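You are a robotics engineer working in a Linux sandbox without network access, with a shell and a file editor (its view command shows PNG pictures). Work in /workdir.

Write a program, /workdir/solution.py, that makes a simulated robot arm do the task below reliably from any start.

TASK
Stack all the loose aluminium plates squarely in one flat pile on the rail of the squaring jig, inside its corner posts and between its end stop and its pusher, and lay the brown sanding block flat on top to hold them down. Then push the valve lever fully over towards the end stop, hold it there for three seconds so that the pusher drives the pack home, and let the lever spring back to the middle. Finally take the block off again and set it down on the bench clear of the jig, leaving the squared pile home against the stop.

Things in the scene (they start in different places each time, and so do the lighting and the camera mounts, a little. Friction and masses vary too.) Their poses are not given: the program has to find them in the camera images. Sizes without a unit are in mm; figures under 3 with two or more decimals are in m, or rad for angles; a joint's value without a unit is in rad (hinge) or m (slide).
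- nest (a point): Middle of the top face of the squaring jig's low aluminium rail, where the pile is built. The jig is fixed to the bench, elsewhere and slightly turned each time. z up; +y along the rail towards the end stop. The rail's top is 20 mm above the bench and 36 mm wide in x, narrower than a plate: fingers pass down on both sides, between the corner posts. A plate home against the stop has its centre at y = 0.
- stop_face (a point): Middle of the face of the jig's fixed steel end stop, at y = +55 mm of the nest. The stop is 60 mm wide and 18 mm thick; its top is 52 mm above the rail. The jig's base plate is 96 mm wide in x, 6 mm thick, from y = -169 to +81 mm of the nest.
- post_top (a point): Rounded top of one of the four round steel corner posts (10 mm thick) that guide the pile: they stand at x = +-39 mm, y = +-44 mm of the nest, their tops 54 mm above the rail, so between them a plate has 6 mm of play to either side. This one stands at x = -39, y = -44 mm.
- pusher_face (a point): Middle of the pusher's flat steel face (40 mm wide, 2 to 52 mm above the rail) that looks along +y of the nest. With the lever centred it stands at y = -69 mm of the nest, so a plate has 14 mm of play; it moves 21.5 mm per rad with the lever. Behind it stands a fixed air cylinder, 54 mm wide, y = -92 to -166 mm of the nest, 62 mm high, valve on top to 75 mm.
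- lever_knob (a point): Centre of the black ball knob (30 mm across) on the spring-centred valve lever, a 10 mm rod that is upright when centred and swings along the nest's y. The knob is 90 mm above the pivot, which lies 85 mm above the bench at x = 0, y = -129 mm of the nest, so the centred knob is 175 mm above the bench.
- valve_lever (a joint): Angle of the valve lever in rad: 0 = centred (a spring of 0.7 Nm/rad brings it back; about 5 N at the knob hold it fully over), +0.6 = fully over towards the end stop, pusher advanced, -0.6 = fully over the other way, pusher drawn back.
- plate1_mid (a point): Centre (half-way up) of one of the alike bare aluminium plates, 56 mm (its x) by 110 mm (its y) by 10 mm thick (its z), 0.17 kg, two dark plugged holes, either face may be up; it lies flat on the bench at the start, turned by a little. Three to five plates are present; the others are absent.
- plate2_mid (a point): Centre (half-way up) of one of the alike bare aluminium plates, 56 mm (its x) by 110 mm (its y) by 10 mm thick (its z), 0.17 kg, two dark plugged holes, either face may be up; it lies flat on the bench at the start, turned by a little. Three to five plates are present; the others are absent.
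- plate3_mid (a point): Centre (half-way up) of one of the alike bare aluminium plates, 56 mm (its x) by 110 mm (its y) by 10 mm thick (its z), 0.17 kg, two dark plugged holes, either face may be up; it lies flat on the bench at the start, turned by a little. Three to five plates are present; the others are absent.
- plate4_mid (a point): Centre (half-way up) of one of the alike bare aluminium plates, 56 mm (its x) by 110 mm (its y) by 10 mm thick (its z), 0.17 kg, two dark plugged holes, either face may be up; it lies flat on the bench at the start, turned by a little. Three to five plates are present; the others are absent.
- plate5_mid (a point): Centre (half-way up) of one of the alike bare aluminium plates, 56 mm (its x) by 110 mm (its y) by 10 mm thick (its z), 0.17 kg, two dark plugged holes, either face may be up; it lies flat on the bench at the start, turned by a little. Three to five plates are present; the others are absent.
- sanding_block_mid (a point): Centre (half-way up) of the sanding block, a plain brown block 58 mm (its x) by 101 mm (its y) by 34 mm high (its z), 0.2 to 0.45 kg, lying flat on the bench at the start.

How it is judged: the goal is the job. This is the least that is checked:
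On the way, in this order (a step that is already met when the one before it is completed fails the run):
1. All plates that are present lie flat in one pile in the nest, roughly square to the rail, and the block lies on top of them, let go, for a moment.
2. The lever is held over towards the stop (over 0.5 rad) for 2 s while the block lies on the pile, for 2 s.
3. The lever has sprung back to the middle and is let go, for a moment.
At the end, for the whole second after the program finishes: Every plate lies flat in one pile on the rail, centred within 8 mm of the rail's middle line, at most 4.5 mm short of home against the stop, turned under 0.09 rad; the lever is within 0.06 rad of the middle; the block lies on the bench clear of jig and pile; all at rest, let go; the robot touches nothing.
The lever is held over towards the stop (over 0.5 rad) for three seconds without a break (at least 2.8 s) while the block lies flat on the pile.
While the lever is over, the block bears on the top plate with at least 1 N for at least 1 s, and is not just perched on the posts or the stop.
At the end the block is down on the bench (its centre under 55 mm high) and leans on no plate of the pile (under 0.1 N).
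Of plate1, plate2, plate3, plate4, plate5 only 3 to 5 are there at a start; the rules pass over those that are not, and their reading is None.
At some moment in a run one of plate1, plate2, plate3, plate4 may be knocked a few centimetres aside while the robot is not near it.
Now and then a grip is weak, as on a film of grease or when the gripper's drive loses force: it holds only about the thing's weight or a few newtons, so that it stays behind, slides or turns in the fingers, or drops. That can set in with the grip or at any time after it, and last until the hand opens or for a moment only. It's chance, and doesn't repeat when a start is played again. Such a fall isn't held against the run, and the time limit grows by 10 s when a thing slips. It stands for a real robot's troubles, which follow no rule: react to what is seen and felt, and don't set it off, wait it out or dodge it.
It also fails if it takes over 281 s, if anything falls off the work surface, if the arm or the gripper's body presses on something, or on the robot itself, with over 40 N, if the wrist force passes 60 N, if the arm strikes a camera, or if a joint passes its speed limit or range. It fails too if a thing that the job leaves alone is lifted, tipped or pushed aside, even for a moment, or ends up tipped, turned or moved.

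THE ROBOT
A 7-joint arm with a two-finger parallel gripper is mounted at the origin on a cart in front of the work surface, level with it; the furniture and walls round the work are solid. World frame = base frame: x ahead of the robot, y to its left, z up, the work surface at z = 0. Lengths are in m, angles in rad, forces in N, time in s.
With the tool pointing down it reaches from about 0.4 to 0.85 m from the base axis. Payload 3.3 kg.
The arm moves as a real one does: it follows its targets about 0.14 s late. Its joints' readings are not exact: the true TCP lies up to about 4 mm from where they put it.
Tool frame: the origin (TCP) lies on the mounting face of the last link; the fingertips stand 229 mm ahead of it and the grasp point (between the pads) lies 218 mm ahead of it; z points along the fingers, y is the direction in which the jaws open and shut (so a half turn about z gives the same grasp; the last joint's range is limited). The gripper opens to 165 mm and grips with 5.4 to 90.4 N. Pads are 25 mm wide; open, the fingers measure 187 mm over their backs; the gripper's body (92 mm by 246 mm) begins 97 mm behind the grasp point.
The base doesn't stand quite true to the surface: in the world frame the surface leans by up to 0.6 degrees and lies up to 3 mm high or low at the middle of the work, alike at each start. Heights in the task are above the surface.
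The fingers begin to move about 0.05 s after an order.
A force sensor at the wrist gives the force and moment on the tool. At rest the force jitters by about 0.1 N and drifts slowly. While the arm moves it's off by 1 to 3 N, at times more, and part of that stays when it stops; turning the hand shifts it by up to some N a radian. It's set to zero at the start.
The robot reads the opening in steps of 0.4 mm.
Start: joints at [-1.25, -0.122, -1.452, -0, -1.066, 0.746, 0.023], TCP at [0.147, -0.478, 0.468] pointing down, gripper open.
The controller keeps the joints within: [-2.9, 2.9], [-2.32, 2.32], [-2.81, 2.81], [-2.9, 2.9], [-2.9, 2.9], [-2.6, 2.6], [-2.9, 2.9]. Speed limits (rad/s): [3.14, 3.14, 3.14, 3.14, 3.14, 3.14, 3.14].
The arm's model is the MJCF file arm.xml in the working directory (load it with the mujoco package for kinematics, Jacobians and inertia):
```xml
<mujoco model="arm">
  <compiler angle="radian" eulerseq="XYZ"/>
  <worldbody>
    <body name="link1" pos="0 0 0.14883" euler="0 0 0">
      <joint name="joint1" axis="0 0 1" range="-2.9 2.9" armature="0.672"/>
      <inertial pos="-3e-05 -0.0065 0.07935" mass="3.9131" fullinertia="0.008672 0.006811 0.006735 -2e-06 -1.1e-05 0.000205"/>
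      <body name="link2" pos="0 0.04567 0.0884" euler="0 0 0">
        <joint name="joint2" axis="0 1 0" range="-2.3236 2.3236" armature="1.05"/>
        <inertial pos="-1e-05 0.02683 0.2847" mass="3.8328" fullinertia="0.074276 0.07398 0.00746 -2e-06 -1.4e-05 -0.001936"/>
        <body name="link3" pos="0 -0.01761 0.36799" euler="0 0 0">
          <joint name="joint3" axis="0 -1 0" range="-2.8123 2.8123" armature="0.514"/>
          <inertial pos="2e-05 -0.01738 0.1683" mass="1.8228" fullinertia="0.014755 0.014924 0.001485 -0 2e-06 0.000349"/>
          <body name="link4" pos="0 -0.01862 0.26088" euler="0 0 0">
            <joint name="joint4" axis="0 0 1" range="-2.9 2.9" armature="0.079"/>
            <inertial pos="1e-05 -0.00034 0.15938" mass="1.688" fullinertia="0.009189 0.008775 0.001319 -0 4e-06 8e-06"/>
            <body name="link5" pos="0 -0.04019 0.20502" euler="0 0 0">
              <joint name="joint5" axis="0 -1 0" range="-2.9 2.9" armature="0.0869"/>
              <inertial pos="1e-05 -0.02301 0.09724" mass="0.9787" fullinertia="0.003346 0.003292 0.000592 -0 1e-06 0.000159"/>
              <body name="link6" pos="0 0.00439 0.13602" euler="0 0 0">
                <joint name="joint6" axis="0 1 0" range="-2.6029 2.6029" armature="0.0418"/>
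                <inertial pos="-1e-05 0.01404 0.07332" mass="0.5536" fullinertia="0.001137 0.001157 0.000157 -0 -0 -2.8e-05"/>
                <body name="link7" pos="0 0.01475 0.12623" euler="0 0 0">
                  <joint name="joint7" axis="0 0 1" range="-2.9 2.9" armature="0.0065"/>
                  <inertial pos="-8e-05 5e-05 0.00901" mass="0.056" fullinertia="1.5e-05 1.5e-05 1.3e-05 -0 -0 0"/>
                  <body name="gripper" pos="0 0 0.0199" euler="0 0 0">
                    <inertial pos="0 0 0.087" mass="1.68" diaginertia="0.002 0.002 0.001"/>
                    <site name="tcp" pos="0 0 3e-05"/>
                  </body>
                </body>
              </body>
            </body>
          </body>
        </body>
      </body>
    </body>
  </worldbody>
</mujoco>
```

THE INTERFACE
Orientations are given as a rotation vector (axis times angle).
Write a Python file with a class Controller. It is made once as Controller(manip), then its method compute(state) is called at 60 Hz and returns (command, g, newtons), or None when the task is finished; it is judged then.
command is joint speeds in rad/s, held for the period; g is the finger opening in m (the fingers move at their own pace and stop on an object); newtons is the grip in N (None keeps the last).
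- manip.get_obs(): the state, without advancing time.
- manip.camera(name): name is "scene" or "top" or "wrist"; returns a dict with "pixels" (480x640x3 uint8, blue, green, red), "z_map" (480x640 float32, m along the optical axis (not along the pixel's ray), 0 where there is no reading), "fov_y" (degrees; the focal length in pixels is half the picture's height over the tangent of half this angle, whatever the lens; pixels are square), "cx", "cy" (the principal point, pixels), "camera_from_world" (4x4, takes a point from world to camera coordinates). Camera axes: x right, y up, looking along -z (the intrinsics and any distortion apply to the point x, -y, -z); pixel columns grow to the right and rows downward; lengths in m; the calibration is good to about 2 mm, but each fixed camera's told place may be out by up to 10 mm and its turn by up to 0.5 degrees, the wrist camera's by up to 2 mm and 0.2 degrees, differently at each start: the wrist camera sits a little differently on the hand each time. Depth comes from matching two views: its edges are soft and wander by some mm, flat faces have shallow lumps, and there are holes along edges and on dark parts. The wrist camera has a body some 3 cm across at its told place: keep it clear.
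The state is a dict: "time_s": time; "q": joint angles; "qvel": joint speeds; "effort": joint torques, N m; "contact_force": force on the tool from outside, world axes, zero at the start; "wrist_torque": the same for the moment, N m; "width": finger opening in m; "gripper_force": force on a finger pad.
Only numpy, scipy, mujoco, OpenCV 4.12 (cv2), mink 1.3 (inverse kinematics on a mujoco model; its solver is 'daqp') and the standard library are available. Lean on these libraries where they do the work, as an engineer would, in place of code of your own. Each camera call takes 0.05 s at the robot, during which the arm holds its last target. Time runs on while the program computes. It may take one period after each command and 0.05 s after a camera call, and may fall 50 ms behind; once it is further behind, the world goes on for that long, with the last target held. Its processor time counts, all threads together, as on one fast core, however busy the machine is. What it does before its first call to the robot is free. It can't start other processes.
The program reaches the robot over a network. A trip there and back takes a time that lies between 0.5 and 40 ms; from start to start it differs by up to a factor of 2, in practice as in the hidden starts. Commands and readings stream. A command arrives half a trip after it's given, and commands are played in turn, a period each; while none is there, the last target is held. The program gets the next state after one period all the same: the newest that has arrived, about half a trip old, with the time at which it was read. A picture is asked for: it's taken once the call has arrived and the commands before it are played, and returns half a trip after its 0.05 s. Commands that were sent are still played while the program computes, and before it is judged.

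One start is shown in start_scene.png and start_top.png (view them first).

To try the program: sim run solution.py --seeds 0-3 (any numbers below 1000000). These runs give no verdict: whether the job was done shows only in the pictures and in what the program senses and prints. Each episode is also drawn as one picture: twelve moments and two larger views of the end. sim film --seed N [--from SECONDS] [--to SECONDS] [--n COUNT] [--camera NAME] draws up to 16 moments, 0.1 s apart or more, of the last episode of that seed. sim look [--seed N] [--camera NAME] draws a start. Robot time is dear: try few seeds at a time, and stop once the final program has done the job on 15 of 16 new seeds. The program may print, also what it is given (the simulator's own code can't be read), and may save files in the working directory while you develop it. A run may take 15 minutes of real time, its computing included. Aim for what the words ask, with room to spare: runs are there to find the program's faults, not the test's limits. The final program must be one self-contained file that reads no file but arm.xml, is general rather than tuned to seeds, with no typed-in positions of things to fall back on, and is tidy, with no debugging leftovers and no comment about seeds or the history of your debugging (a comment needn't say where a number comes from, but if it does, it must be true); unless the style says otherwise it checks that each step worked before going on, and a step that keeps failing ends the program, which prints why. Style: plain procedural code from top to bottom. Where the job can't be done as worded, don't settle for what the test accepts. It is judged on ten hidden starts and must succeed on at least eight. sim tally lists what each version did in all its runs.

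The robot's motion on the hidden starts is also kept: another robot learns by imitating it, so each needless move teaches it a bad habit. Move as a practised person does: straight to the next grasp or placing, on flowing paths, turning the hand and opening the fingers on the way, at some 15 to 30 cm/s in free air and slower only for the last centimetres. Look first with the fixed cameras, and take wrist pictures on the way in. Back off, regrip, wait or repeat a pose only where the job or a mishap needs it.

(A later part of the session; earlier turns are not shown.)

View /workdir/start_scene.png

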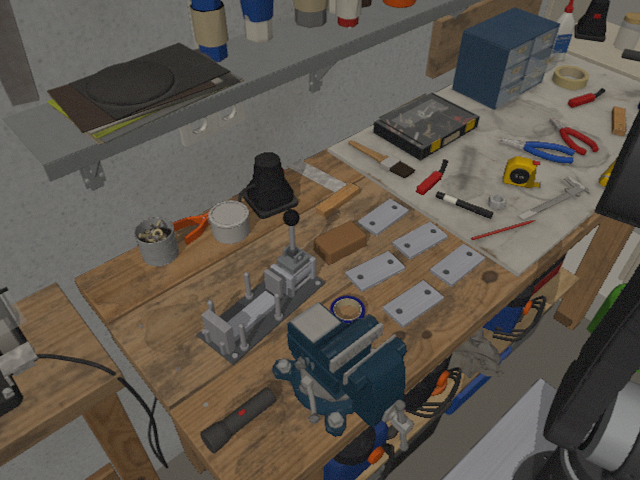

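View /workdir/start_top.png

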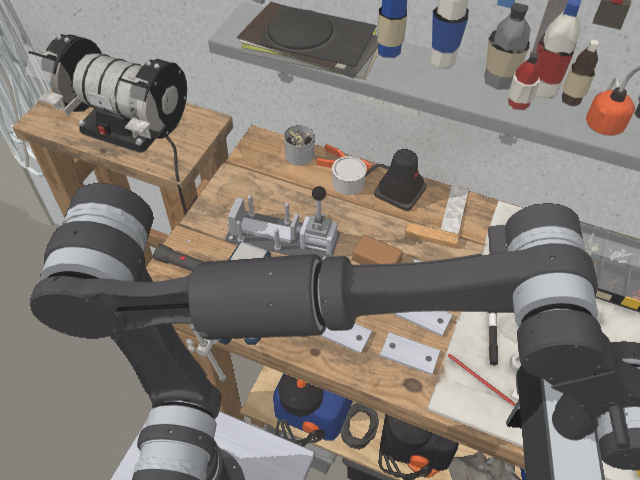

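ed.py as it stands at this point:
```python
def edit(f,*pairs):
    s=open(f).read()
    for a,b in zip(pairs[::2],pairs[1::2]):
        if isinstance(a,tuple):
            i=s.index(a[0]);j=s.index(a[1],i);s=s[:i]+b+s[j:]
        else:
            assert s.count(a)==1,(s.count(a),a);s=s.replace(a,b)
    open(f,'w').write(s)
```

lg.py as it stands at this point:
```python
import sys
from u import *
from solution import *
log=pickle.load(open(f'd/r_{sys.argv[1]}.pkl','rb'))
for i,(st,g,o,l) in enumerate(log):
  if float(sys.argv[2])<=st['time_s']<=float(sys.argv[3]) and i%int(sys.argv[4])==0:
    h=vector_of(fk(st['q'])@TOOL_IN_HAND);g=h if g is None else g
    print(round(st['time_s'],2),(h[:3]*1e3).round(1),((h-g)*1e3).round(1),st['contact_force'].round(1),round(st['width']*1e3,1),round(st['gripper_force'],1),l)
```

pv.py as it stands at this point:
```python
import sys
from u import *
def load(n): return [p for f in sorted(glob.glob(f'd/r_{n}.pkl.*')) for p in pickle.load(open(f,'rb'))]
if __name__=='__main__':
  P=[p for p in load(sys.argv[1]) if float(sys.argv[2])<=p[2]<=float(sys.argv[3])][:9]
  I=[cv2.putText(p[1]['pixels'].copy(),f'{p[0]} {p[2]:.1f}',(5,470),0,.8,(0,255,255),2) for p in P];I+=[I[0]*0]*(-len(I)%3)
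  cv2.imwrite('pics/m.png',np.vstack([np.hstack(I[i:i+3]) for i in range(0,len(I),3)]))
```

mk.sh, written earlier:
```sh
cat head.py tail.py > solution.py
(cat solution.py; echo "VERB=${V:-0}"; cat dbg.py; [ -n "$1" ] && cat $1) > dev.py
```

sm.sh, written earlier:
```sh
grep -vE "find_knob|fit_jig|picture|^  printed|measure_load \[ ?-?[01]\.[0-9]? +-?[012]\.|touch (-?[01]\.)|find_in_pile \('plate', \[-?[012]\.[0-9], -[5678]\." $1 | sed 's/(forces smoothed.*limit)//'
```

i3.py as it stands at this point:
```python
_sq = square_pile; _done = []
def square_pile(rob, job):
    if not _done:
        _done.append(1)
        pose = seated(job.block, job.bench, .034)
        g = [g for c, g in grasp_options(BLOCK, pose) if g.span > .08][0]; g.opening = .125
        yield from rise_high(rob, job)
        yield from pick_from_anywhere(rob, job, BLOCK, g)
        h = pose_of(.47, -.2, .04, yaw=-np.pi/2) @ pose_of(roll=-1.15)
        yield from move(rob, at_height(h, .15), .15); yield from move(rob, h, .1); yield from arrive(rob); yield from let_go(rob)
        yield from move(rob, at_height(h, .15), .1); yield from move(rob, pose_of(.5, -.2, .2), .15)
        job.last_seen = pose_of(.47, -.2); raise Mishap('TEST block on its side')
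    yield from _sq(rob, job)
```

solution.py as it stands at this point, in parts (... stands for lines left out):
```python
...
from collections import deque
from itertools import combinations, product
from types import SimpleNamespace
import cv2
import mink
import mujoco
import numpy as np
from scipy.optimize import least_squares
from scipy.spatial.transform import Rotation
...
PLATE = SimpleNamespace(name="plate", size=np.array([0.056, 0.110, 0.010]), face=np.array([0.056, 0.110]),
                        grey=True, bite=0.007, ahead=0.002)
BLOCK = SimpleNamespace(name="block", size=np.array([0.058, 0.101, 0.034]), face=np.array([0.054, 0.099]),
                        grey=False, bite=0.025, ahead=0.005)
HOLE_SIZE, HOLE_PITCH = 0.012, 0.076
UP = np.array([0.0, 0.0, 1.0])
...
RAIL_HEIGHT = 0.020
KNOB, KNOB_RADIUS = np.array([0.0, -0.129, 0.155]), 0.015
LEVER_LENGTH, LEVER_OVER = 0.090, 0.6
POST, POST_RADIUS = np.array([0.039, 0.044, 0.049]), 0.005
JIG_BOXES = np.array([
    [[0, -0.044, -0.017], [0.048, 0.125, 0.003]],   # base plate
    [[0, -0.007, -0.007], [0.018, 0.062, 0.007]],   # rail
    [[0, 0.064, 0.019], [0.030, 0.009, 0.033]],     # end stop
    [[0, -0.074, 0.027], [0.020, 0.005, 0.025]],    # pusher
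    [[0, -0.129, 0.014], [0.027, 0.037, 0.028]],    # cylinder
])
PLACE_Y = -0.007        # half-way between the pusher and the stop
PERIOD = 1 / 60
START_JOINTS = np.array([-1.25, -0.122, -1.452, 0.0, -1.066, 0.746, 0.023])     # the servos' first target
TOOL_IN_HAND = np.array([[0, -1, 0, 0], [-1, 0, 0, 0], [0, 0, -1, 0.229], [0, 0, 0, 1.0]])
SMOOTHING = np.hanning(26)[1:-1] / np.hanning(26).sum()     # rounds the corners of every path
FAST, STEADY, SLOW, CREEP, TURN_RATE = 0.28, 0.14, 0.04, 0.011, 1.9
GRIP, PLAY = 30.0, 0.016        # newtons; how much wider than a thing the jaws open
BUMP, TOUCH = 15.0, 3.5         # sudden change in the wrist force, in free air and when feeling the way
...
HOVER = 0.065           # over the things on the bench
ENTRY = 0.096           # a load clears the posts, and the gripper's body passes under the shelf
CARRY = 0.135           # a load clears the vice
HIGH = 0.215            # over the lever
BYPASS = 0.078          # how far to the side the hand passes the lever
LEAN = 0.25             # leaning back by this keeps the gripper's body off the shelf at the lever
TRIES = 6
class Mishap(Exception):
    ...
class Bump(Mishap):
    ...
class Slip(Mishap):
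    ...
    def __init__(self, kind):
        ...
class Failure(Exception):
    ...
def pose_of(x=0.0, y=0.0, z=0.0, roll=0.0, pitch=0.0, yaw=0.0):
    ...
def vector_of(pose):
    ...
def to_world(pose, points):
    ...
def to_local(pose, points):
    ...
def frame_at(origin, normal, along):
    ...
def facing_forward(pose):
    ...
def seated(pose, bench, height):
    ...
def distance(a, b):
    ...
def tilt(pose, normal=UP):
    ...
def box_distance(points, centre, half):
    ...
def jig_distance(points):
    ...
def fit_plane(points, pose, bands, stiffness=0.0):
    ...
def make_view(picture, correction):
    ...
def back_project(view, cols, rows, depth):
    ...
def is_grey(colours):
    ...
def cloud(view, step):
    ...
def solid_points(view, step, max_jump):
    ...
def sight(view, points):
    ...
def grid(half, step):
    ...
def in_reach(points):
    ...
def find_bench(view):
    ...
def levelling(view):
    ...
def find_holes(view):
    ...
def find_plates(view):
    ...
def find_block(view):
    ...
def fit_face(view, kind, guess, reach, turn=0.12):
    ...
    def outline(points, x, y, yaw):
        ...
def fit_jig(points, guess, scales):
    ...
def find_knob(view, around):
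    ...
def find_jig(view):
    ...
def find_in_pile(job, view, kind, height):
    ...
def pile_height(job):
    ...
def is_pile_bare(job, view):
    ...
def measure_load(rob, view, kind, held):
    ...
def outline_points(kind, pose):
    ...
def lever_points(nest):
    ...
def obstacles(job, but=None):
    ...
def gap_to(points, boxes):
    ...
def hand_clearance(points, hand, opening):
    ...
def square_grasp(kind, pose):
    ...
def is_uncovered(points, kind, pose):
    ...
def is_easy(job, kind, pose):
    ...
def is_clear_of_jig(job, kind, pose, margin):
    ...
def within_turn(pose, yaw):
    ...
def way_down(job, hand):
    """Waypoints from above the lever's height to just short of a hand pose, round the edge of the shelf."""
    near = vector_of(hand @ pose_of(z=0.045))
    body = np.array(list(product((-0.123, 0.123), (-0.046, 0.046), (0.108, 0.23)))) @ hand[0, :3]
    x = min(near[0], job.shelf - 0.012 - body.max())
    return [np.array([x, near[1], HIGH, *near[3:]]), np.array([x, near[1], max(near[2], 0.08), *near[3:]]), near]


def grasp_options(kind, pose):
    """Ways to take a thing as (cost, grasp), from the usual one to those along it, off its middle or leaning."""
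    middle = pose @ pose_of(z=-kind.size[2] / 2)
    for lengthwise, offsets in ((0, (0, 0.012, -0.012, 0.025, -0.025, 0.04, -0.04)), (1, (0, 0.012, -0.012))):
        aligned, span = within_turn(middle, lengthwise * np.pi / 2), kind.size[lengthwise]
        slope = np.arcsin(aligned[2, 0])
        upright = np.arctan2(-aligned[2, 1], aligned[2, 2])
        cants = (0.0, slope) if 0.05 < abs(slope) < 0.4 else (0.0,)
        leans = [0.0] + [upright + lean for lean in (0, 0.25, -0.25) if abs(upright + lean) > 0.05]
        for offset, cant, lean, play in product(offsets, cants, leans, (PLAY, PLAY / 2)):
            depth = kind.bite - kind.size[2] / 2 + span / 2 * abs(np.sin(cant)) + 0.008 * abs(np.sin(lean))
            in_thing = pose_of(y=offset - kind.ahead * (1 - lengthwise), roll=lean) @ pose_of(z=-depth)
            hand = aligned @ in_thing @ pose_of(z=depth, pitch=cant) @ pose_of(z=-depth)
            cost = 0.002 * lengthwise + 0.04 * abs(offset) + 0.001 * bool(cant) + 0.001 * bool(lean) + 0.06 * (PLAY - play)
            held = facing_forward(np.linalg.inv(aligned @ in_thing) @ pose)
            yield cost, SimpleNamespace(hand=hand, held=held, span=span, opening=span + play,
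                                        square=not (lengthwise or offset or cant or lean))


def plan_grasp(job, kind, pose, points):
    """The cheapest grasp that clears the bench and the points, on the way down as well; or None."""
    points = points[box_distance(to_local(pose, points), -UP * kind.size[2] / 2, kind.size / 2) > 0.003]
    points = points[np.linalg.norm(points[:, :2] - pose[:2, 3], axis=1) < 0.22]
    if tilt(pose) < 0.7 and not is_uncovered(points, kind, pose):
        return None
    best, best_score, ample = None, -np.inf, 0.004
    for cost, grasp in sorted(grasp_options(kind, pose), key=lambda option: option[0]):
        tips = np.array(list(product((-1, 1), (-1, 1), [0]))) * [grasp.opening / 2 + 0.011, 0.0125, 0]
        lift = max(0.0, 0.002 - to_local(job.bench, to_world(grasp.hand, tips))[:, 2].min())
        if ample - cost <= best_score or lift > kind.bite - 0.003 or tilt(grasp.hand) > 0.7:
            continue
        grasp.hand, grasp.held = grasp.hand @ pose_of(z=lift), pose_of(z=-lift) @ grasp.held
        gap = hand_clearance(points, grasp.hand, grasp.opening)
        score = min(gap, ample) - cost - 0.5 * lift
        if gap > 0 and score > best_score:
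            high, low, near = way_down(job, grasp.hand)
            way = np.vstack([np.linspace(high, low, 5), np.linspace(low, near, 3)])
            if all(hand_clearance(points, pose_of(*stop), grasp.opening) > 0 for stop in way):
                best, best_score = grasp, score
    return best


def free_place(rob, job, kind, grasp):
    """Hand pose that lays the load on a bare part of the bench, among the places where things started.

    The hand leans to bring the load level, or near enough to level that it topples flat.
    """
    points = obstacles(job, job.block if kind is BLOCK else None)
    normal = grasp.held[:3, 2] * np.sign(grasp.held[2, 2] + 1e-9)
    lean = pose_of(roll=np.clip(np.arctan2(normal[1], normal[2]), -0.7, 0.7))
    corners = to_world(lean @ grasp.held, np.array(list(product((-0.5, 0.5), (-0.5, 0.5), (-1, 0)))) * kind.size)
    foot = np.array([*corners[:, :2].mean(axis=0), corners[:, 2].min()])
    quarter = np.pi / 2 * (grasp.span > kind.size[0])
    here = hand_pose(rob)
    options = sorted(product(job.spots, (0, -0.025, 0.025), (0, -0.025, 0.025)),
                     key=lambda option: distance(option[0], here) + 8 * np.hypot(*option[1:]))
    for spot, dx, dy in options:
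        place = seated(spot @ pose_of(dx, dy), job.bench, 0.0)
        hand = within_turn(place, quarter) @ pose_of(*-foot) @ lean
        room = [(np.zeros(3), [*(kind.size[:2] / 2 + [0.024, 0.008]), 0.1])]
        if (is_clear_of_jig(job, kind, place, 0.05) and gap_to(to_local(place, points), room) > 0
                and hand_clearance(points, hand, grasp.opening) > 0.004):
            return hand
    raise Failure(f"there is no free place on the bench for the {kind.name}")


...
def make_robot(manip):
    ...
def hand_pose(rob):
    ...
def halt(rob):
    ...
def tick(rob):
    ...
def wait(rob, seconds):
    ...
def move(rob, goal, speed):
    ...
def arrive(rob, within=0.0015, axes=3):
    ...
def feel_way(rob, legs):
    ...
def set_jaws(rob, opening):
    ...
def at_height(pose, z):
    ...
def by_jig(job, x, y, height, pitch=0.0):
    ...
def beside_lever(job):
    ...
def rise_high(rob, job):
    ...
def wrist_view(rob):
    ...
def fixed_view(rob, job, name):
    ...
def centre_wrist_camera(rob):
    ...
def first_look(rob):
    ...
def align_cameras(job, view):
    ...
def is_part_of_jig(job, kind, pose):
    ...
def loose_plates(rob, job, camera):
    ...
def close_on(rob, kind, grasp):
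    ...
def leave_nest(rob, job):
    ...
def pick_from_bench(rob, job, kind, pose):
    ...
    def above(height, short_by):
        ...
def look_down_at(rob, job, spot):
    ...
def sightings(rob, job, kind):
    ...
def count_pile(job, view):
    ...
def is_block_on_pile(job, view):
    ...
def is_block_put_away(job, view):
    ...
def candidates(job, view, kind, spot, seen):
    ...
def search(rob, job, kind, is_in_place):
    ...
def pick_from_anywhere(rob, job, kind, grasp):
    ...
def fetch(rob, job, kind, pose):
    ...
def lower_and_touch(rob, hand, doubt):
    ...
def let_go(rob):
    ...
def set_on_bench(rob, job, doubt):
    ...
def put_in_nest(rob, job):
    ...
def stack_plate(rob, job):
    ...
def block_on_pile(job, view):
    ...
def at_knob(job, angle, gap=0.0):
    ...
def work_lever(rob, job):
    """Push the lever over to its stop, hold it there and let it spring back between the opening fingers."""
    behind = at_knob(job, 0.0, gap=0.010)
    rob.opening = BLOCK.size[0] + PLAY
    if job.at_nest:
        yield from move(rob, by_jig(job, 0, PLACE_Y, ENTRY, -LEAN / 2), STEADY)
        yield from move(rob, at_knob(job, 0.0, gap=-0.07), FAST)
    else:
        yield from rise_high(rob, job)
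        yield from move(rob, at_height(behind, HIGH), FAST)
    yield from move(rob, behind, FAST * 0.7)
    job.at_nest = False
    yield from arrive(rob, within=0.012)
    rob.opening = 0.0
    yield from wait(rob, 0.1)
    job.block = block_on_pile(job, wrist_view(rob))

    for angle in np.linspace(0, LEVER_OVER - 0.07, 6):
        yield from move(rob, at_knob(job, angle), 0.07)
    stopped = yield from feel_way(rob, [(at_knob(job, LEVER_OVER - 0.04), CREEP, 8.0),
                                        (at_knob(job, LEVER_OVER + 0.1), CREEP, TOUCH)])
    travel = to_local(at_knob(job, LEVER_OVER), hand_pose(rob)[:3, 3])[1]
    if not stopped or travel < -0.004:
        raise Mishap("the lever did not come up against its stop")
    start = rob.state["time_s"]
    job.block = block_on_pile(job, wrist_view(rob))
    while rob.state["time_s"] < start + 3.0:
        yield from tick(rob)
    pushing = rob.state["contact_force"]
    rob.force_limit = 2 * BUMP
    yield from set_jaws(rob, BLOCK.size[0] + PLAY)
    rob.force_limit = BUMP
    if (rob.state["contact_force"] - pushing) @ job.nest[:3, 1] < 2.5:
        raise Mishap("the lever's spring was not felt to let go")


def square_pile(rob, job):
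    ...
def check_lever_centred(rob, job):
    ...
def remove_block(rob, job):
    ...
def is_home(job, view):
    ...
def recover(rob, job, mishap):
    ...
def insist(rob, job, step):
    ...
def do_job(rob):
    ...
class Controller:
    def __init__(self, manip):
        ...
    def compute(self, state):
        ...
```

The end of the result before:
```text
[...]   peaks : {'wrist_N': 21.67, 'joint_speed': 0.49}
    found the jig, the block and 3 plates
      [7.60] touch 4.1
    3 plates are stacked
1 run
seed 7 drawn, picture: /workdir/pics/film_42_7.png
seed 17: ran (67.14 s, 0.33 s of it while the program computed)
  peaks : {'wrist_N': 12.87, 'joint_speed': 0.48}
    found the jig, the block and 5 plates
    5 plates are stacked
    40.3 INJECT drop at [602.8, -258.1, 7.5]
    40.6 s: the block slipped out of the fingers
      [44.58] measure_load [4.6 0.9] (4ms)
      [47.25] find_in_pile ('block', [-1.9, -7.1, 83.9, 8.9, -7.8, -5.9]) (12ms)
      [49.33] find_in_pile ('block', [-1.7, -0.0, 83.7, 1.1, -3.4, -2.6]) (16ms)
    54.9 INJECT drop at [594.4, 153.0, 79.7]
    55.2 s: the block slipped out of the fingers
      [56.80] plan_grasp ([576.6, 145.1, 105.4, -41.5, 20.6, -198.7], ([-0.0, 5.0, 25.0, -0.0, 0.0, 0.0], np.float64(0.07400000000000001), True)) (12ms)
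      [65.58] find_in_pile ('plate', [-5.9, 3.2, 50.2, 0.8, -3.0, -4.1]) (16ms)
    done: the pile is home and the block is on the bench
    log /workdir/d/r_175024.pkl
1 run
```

```bash
cd /workdir; rm d/r_*; python - <<'E'
from ed import edit
edit('tail.py',
('    body = np.array(list(product((-0.123','def grasp_options'),'''    corners = [*product((-0.123, 0.123), (-0.046, 0.046), (0.108, 0.23)), *product((-0.07, 0.07), (-0.07, 0.07), [0.42])]
    x = min(near[0], job.shelf - 0.012 - np.max(np.array(corners) @ hand[0, :3]))
    return np.array([x, near[1], HIGH, *near[3:]]), np.array([x, near[1], max(near[2], 0.08), *near[3:]]), near


def is_way_clear(job, points, hand, opening):
    """Whether the way down to a hand pose clears the points, with the wrist well out from the arm's base."""
    high, low, near = way_down(job, hand)
    way = np.vstack([np.linspace(high, low, 5), np.linspace(low, near, 4)])
    return (np.linalg.norm(to_world(hand, 0.375 * UP)[:2]) > 0.28
            and all(hand_clearance(points, pose_of(*stop), opening) > 0 for stop in way))


''',
('        if gap > 0 and score > best_score:','    return best'),'''        if gap > 0 and score > best_score and is_way_clear(job, points, grasp.hand, grasp.opening):
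            best, best_score = grasp, score
''',
'''    points = points[np.linalg.norm(points[:, :2] - pose[:2, 3], axis=1) < 0.22]
''','''    points = points[np.linalg.norm(points[:, :2] - pose[:2, 3], axis=1) < 0.17 + 0.6 * points[:, 2]]
''',
'''    lean = pose_of(roll=np.clip(np.arctan2(normal[1], normal[2]), -0.7, 0.7))
''','''    roll = np.arctan2(normal[1], normal[2])
    lean = pose_of(roll=0.7 if abs(roll) > 1.2 else np.clip(roll, -0.25, 0.7))
''',
'''                and hand_clearance(points, hand, grasp.opening) > 0.004):
            return hand''','''                and hand_clearance(points, hand, grasp.opening) > 0.004
                and (grasp.square or is_way_clear(job, points, hand, grasp.opening))):
            return hand''',
'LEVER_OVER + 0.1)','LEVER_OVER + 0.13)',
'''    The hand leans to bring the load level, or near enough to level that it topples flat.''','''    The hand leans, mostly away from the shelf, to bring the load level or near enough to topple flat.''')
E
sed -i 's/pose_of(.47, -.2, .04/pose_of(.6, -.2, .04/; s/roll=-1.15/roll=1.15/; s/pose_of(.47, -.2)/pose_of(.6, -.2)/' i3.py; sh mk.sh i3.py; sim run dev.py --seeds 7 > o.txt; sh sm.sh o.txt; grep picture o.txt
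```

```text
seed 7: ran (68.17 s, 0.55 s of it while the program computed)
  peaks : {'wrist_N': 11.09, 'joint_speed': 0.7}
    found the jig, the block and 3 plates
    3 plates are stacked
    34.6 s: TEST block on its side
      [36.27] find_in_pile ('block', None) (0ms)
      [36.27] plan_grasp ([562.8, -208.5, 25.6, 427.6, -1565.3, 426.6], ([0.0, -17.0, 16.1, 1565.8, 0.0, -1570.8], np.float64(0.117), False)) (12ms)
    setting the block down to get a better grip
      [44.10] touch -3.0
      [46.90] find_in_pile ('block', None) (0ms)
      [46.90] plan_grasp ([578.2, -261.4, 30.3, 2.3, 15.3, 91.3], ([0.0, 5.0, 25.0, 0.0, 0.0, 0.0], np.float64(0.07400000000000001), True)) (16ms)
      [55.08] find_in_pile ('block', [-0.5, -8.6, 63.6, -0.9, -1.1, -17.1]) (12ms)
      [57.13] find_in_pile ('block', [0.2, 4.8, 63.8, -0.6, 0.3, -14.2]) (12ms)
      [63.59] find_in_pile ('plate', [-6.3, 0.7, 29.9, 0.0, -1.6, -0.7]) (12ms)
    done: the pile is home and the block is on the bench
    log /workdir/d/r_190030.pkl
1 run
seed 7 drawn, picture: /workdir/pics/film_44_7.png
```

View /workdir/pics/film_44_7.png

```bash
cd /workdir; cat o.txt | grep -E "pile|load|touch|jig"; python lg.py 190030 51.5 54.2 5; python lg.py 190030 61.3 63.3 4; python pv.py 190030 50 65
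```

View /workdir/pics/m.png

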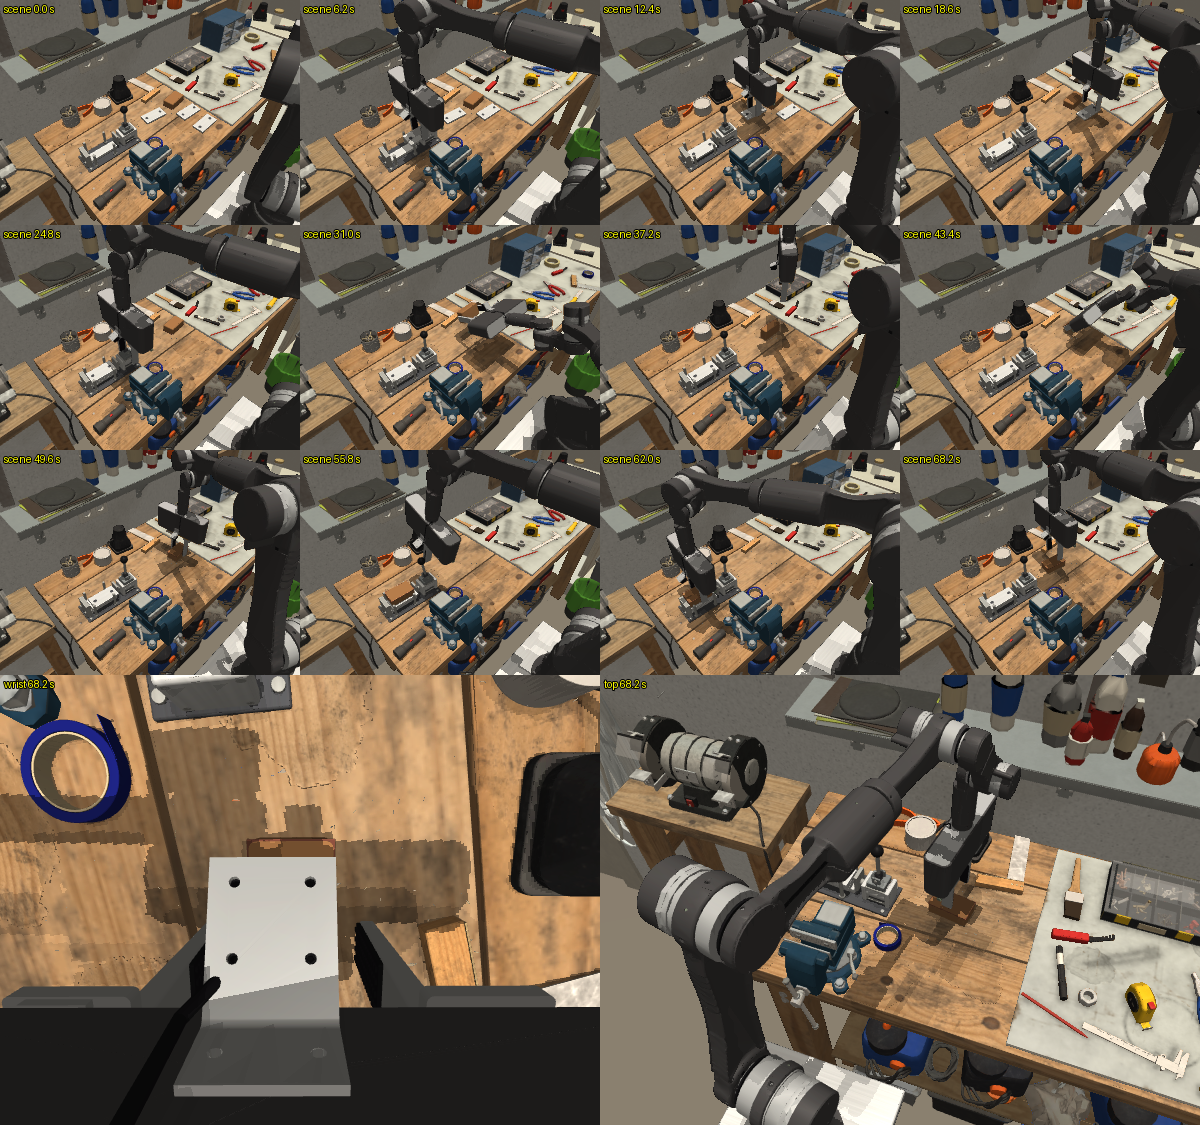

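```text
      [0.00] fit_jig ([599.7, 189.3, 20.0, -0.0, 0.0, -62.2], [1.3, -2.2], np.float64(0.86)) (76ms)
    found the jig, the block and 3 plates
      [6.22] fit_jig ([589.5, 190.4, 17.4, -2.1, 15.7, -80.1], [-5.0, -1.7], np.float64(0.97)) (40ms)
      [6.22] measure_load [0.1 0.5] (0ms)
      [7.78] touch 1.1
      [9.44] find_in_pile ('plate', [-0.9, -6.8, 9.9, -1.4, -2.1, 7.8]) (12ms)
      [13.77] measure_load [ 0.5 -0.7] (0ms)
      [15.26] touch 1.4
      [16.84] find_in_pile ('plate', [-1.1, -6.4, 20.0, -1.0, -1.6, 3.8]) (16ms)
      [21.87] measure_load [-0.1 -0. ] (0ms)
      [23.34] touch 0.8
      [24.86] find_in_pile ('plate', [-0.9, -6.6, 30.0, -0.5, -0.8, -4.5]) (12ms)
      [36.27] find_in_pile ('block', None) (0ms)
      [44.10] touch -3.0
      [46.90] find_in_pile ('block', None) (0ms)
      [52.17] measure_load [0.  1.3] (0ms)
      [53.48] touch 0.9
      [55.08] find_in_pile ('block', [-0.5, -8.6, 63.6, -0.9, -1.1, -17.1]) (12ms)
      [57.13] find_in_pile ('block', [0.2, 4.8, 63.8, -0.6, 0.3, -14.2]) (12ms)
      [63.59] find_in_pile ('plate', [-6.3, 0.7, 29.9, 0.0, -1.6, -0.7]) (12ms)
      [63.59] measure_load [-0.3  0.9] (4ms)
      [65.72] touch -1.4
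    done: the pile is home and the block is on the bench
51.54 [511.5 -21.5 126.1] [  8.  -91.8  -7.9   0.4  -3.5  27.1] [-4.4 -0.6 -4.2] 57.8 30.0 True
51.62 [505.4   0.2 131.6] [  0.1 -93.8  -2.3  -0.   -0.8  15.5] [-4.8 -1.3 -2.4] 57.8 30.0 True
51.71 [502.7  22.5 134.7] [ -8.4 -89.8   3.1  -0.2  -1.1   7.3] [-2.6 -1.2 -2.3] 57.8 30.0 True
51.79 [500.8  45.4 135.4] [-21.9 -77.3   9.4  -0.3   1.4   2.7] [-3.5 -1.6 -2.9] 57.8 30.0 True
51.88 [501.   68.3 135.9] [-33.2 -64.8  15.5  -0.4   2.7   2.5] [-3.2 -0.8 -2.6] 57.8 30.0 True
51.96 [503.9  89.9 135.3] [-41.8 -53.7  20.4  -0.    2.9   4.1] [-4.2  0.2 -0.9] 57.8 30.0 True
52.04 [509.9 107.8 133.1] [-47.4 -46.2  23.8   0.3   2.6   5.6] [-3.5  0.5 -2.2] 57.8 30.0 True
52.12 [518.8 121.6 129. ] [-50.  -42.7  25.3   0.1   2.4   5.6] [-4.1  0.2 -3. ] 57.8 30.0 True
52.27 [538.9 141.3 119.7] [-40.  -30.2  20.9   1.5  -2.4   5.2] [ 2.1  2.2 -6.8] 57.8 30.0 True
52.36 [544.7 146.8 116.5] [-43.2 -29.5  22.2   0.3   1.3   1.7] [-2.9 -2.1 -2.9] 57.8 30.0 True
52.44 [553.  153.4 111.9] [-36.6 -23.9  26.1  -0.8   4.6   1.4] [-4.  -2.7 -3.6] 57.8 30.0 True
52.52 [564.4 161.5 106.8] [-25.  -15.8  30.6  -0.3   2.2   0.5] [-3.3 -2.5 -3.4] 57.8 30.0 True
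52.61 [575.5 169.9 101.5] [-13.7  -7.4  32.4   1.1  -2.4   0.7] [-2.2  0.  -2.6] 57.8 30.0 True
52.69 [582.5 175.4  95.4] [-6.7 -1.8 29.8  1.4 -2.3  0. ] [-1.4 -0.3 -2.5] 57.8 30.0 True
52.77 [585.9 177.3  87.7] [-3.3  0.1 25.5  0.7  0.1 -0. ] [-2.9 -0.7 -5. ] 57.8 30.0 True
52.86 [589.  178.3  80.9] [-0.2  1.1 21.7  1.3 -2.1 -0.2] [-2.3 -0.3 -3.4] 57.8 30.0 True
52.94 [589.8 178.6  74.2] [ 0.7  1.3 15.9  1.5 -2.5 -0.3] [-1.8 -1.3 -3.1] 57.8 30.0 True
53.02 [589.2 178.4  68.5] [ 0.1  1.1 11.1  0.9 -0.7 -0.3] [-2.7 -0.8 -4.5] 57.8 30.0 True
53.11 [588.7 178.2  64.3] [-0.3  1.   7.8  0.4  0.4 -0.2] [-2.8 -0.5 -3.5] 57.8 30.0 True
53.19 [588.6 178.   61.4] [-0.5  0.8  5.8  0.1  0.8  0. ] [-2.7 -0.5 -3.5] 57.8 30.0 True
53.27 [588.7 177.9  59.5] [-0.4  0.7  4.8  0.1  0.4  0. ] [-3.1 -0.7 -3.4] 57.8 30.0 True
53.36 [588.9 177.7  58.2] [-0.1  0.5  4.5  0.1 -0.  -0.1] [-2.5 -0.8 -3.5] 57.8 30.0 True
53.44 [589.  177.6  57.3] [-0.   0.4  4.6  0.2 -0.2 -0.2] [-3.  -0.1 -1.4] 57.8 30.0 True
53.52 [589.  177.5  57.3] [ 0.  -0.  -0.  -0.   0.   0.1] [-3.9 -0.5  3. ] 57.8 30.0 False
53.61 [589.3 177.5  57.3] [ 0.2 -0.  -0.1  0.1 -0.6  0.2] [-3.  -1.   0.6] 67.7 0.0 False
53.69 [589.4 177.6  57.2] [ 0.1 -1.5 -9.1  2.7 30.2  0.1] [-3.2 -1.2  0.2] 73.0 0.0 False
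53.77 [589.5 177.6  57.2] [ -0.2  -3.4 -20.4   5.9  68.9  -0. ] [-3.1 -1.1  0.3] 73.7 0.0 False
53.86 [589.9 177.3  57.2] [ -0.1  -5.5 -31.7   8.9 105.5  -1.1] [-2.8 -0.7 -0.5] 74.1 0.0 False
53.94 [591.1 176.3  59.5] [  1.3   3.1 -43.   10.9 125.7  -3.7] [-2.  -0.4 -0.1] 74.1 0.0 False
54.02 [590.9 175.8  66. ] [  1.7  19.8 -51.5   9.5 132.3  -5.4] [-1.9 -0.3 -0.6] 74.1 0.0 False
54.11 [589.2 177.2  75.9] [  0.6  38.4 -56.8   8.5 132.   -3.6] [-3.4 -1.8 -0. ] 74.1 0.0 False
54.19 [588.9 178.3  87.8] [  1.   56.7 -60.   10.5 124.1   2.8] [-3.2  3.5  0. ] 74.1 0.0 False
61.32 [587.6 165.2 102.8] [  -3.1  -25.2   21.    -9.6 -102.6    2.5] [-3.2 -0.4 -0.9] 74.1 0.0 False
61.38 [587.7 174.5  97.6] [ -2.9 -15.8  21.2  -7.  -79.    2.5] [-4.  -0.8 -0.5] 74.1 0.0 False
61.45 [588.1 181.   93.2] [ -2.4  -9.3  22.2  -5.1 -55.2   2. ] [-3.  -0.4  0. ] 74.1 0.0 False
61.52 [588.7 185.6  89.2] [ -1.7  -4.7  23.6  -3.3 -34.    1.5] [-2.1  0.  -0.7] 74.1 0.0 False
61.58 [589.3 189.1  85.1] [ -1.1  -1.2  24.9  -1.2 -18.2   1.7] [-2.3  0.  -0.5] 74.1 0.0 False
61.65 [590.5 191.   80.7] [  0.3   0.7  24.5   0.5 -10.6   1.7] [-1.8 -0.3  0.3] 74.1 0.0 False
61.72 [590.3 191.3  76.2] [-0.   1.  20.1  0.4 -4.3  1.4] [-2.9 -0.7 -1.7] 74.1 0.0 False
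61.78 [590.1 191.2  72.8] [-0.2  0.9 16.6 -0.1 -0.6  1.1] [-3.1 -1.7 -0. ] 74.1 0.0 False
61.85 [590.6 191.2  68.5] [ 0.3  0.9 12.3  0.2 -0.9  0.7] [-2.6 -0.9 -0.3] 74.1 0.0 False
61.92 [591.2 191.2  64. ] [ 0.9  0.9  7.8  0.8 -2.3  0.3] [-2.3 -0.5  0.2] 74.1 0.0 False
61.98 [591.4 191.1  60.5] [ 1.1  0.8  4.3  1.1 -2.8  0. ] [-2.3 -0.2 -0.7] 74.1 0.0 False
62.05 [590.8 190.8  58.4] [ 0.6  0.5  2.2  0.7 -1.6 -0.2] [-2.6 -0.7 -0.9] 74.1 0.0 False
62.12 [590.4 190.5  57.4] [ 0.2  0.2  1.3  0.3 -0.7 -0.4] [-2.6 -1.2 -0.5] 74.1 0.0 False
62.18 [590.3 190.4  57.1] [ 0.   0.1  0.9  0.2 -0.2 -0.4] [-2.7 -0.9  0. ] 72.2 0.0 False
62.25 [590.3 190.4  56.9] [ 0.   0.1  0.8  0.2 -0.4 -0.4] [-2.6 -1.  -0.1] 59.7 0.0 False
62.32 [590.5 190.4  56.9] [ 0.2  0.1  0.8  0.4 -0.8 -0.2] [-2.8 -1.5  0.4] 57.8 30.0 False
62.44 [590.5 190.4  56.9] [ 0.2  0.1 -6.2  0.4 -0.8 -0.2] [-2.7 -1.4  1.1] 57.8 30.0 True
62.51 [590.5 190.4  56.9] [  0.2   0.1 -15.5   0.4  -0.8  -0.2] [-2.8 -1.3  1.3] 57.8 30.0 True
62.58 [590.5 190.4  56.9] [  0.2   0.1 -24.8   0.4  -0.8  -0.2] [-2.9 -1.3  1.4] 57.8 30.0 True
62.64 [590.5 190.4  56.9] [  0.2   0.1 -34.1   0.4  -0.8  -0.3] [-2.8 -1.3  1.4] 57.8 30.0 True
62.71 [590.2 190.3  57.1] [  8.    7.9 -40.2   0.1   0.2  -2. ] [-0.9 -0.4 -4.7] 57.8 30.0 True
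62.77 [587.8 189.5  60. ] [ 16.4  17.8 -42.5  -2.    6.7  -4.8] [-3.7  0.1 -5.2] 57.8 30.0 True
62.84 [586.  188.9  67.2] [ 25.5  27.7 -40.6  -3.5  11.   -6.5] [-3.8 -0.9 -4.3] 57.8 30.0 True
62.91 [586.9 188.6  76.4] [ 37.1  38.1 -36.6  -1.7   5.7  -7.6] [-3.2 -0.7 -3.3] 57.8 30.0 True
62.98 [586.9 186.8  86. ] [ 48.   46.8 -32.2   1.1  -2.3  -9.7] [-1.3  0.8 -4.1] 57.8 30.0 True
63.04 [582.4 181.5  95.7] [ 54.3  52.1 -27.7   2.3  -5.6 -11.1] [-0.9 -0.1 -2.2] 57.8 30.0 True
63.11 [574.4 173.5 103.2] [ 57.1  54.7 -25.4   2.6  -6.1 -11.8] [-1.1 -0.3 -2.4] 57.8 30.0 True
63.17 [564.  163.6 109.1] [ 57.5  55.4 -24.7   2.1  -4.4 -12.1] [-2.3 -0.6 -3.1] 57.8 30.0 True
63.24 [553.4 153.3 114.6] [ 48.1  60.9 -19.3   2.1  -3.8 -10.6] [-2.7 -2.4 -5.4] 57.8 30.0 True
```

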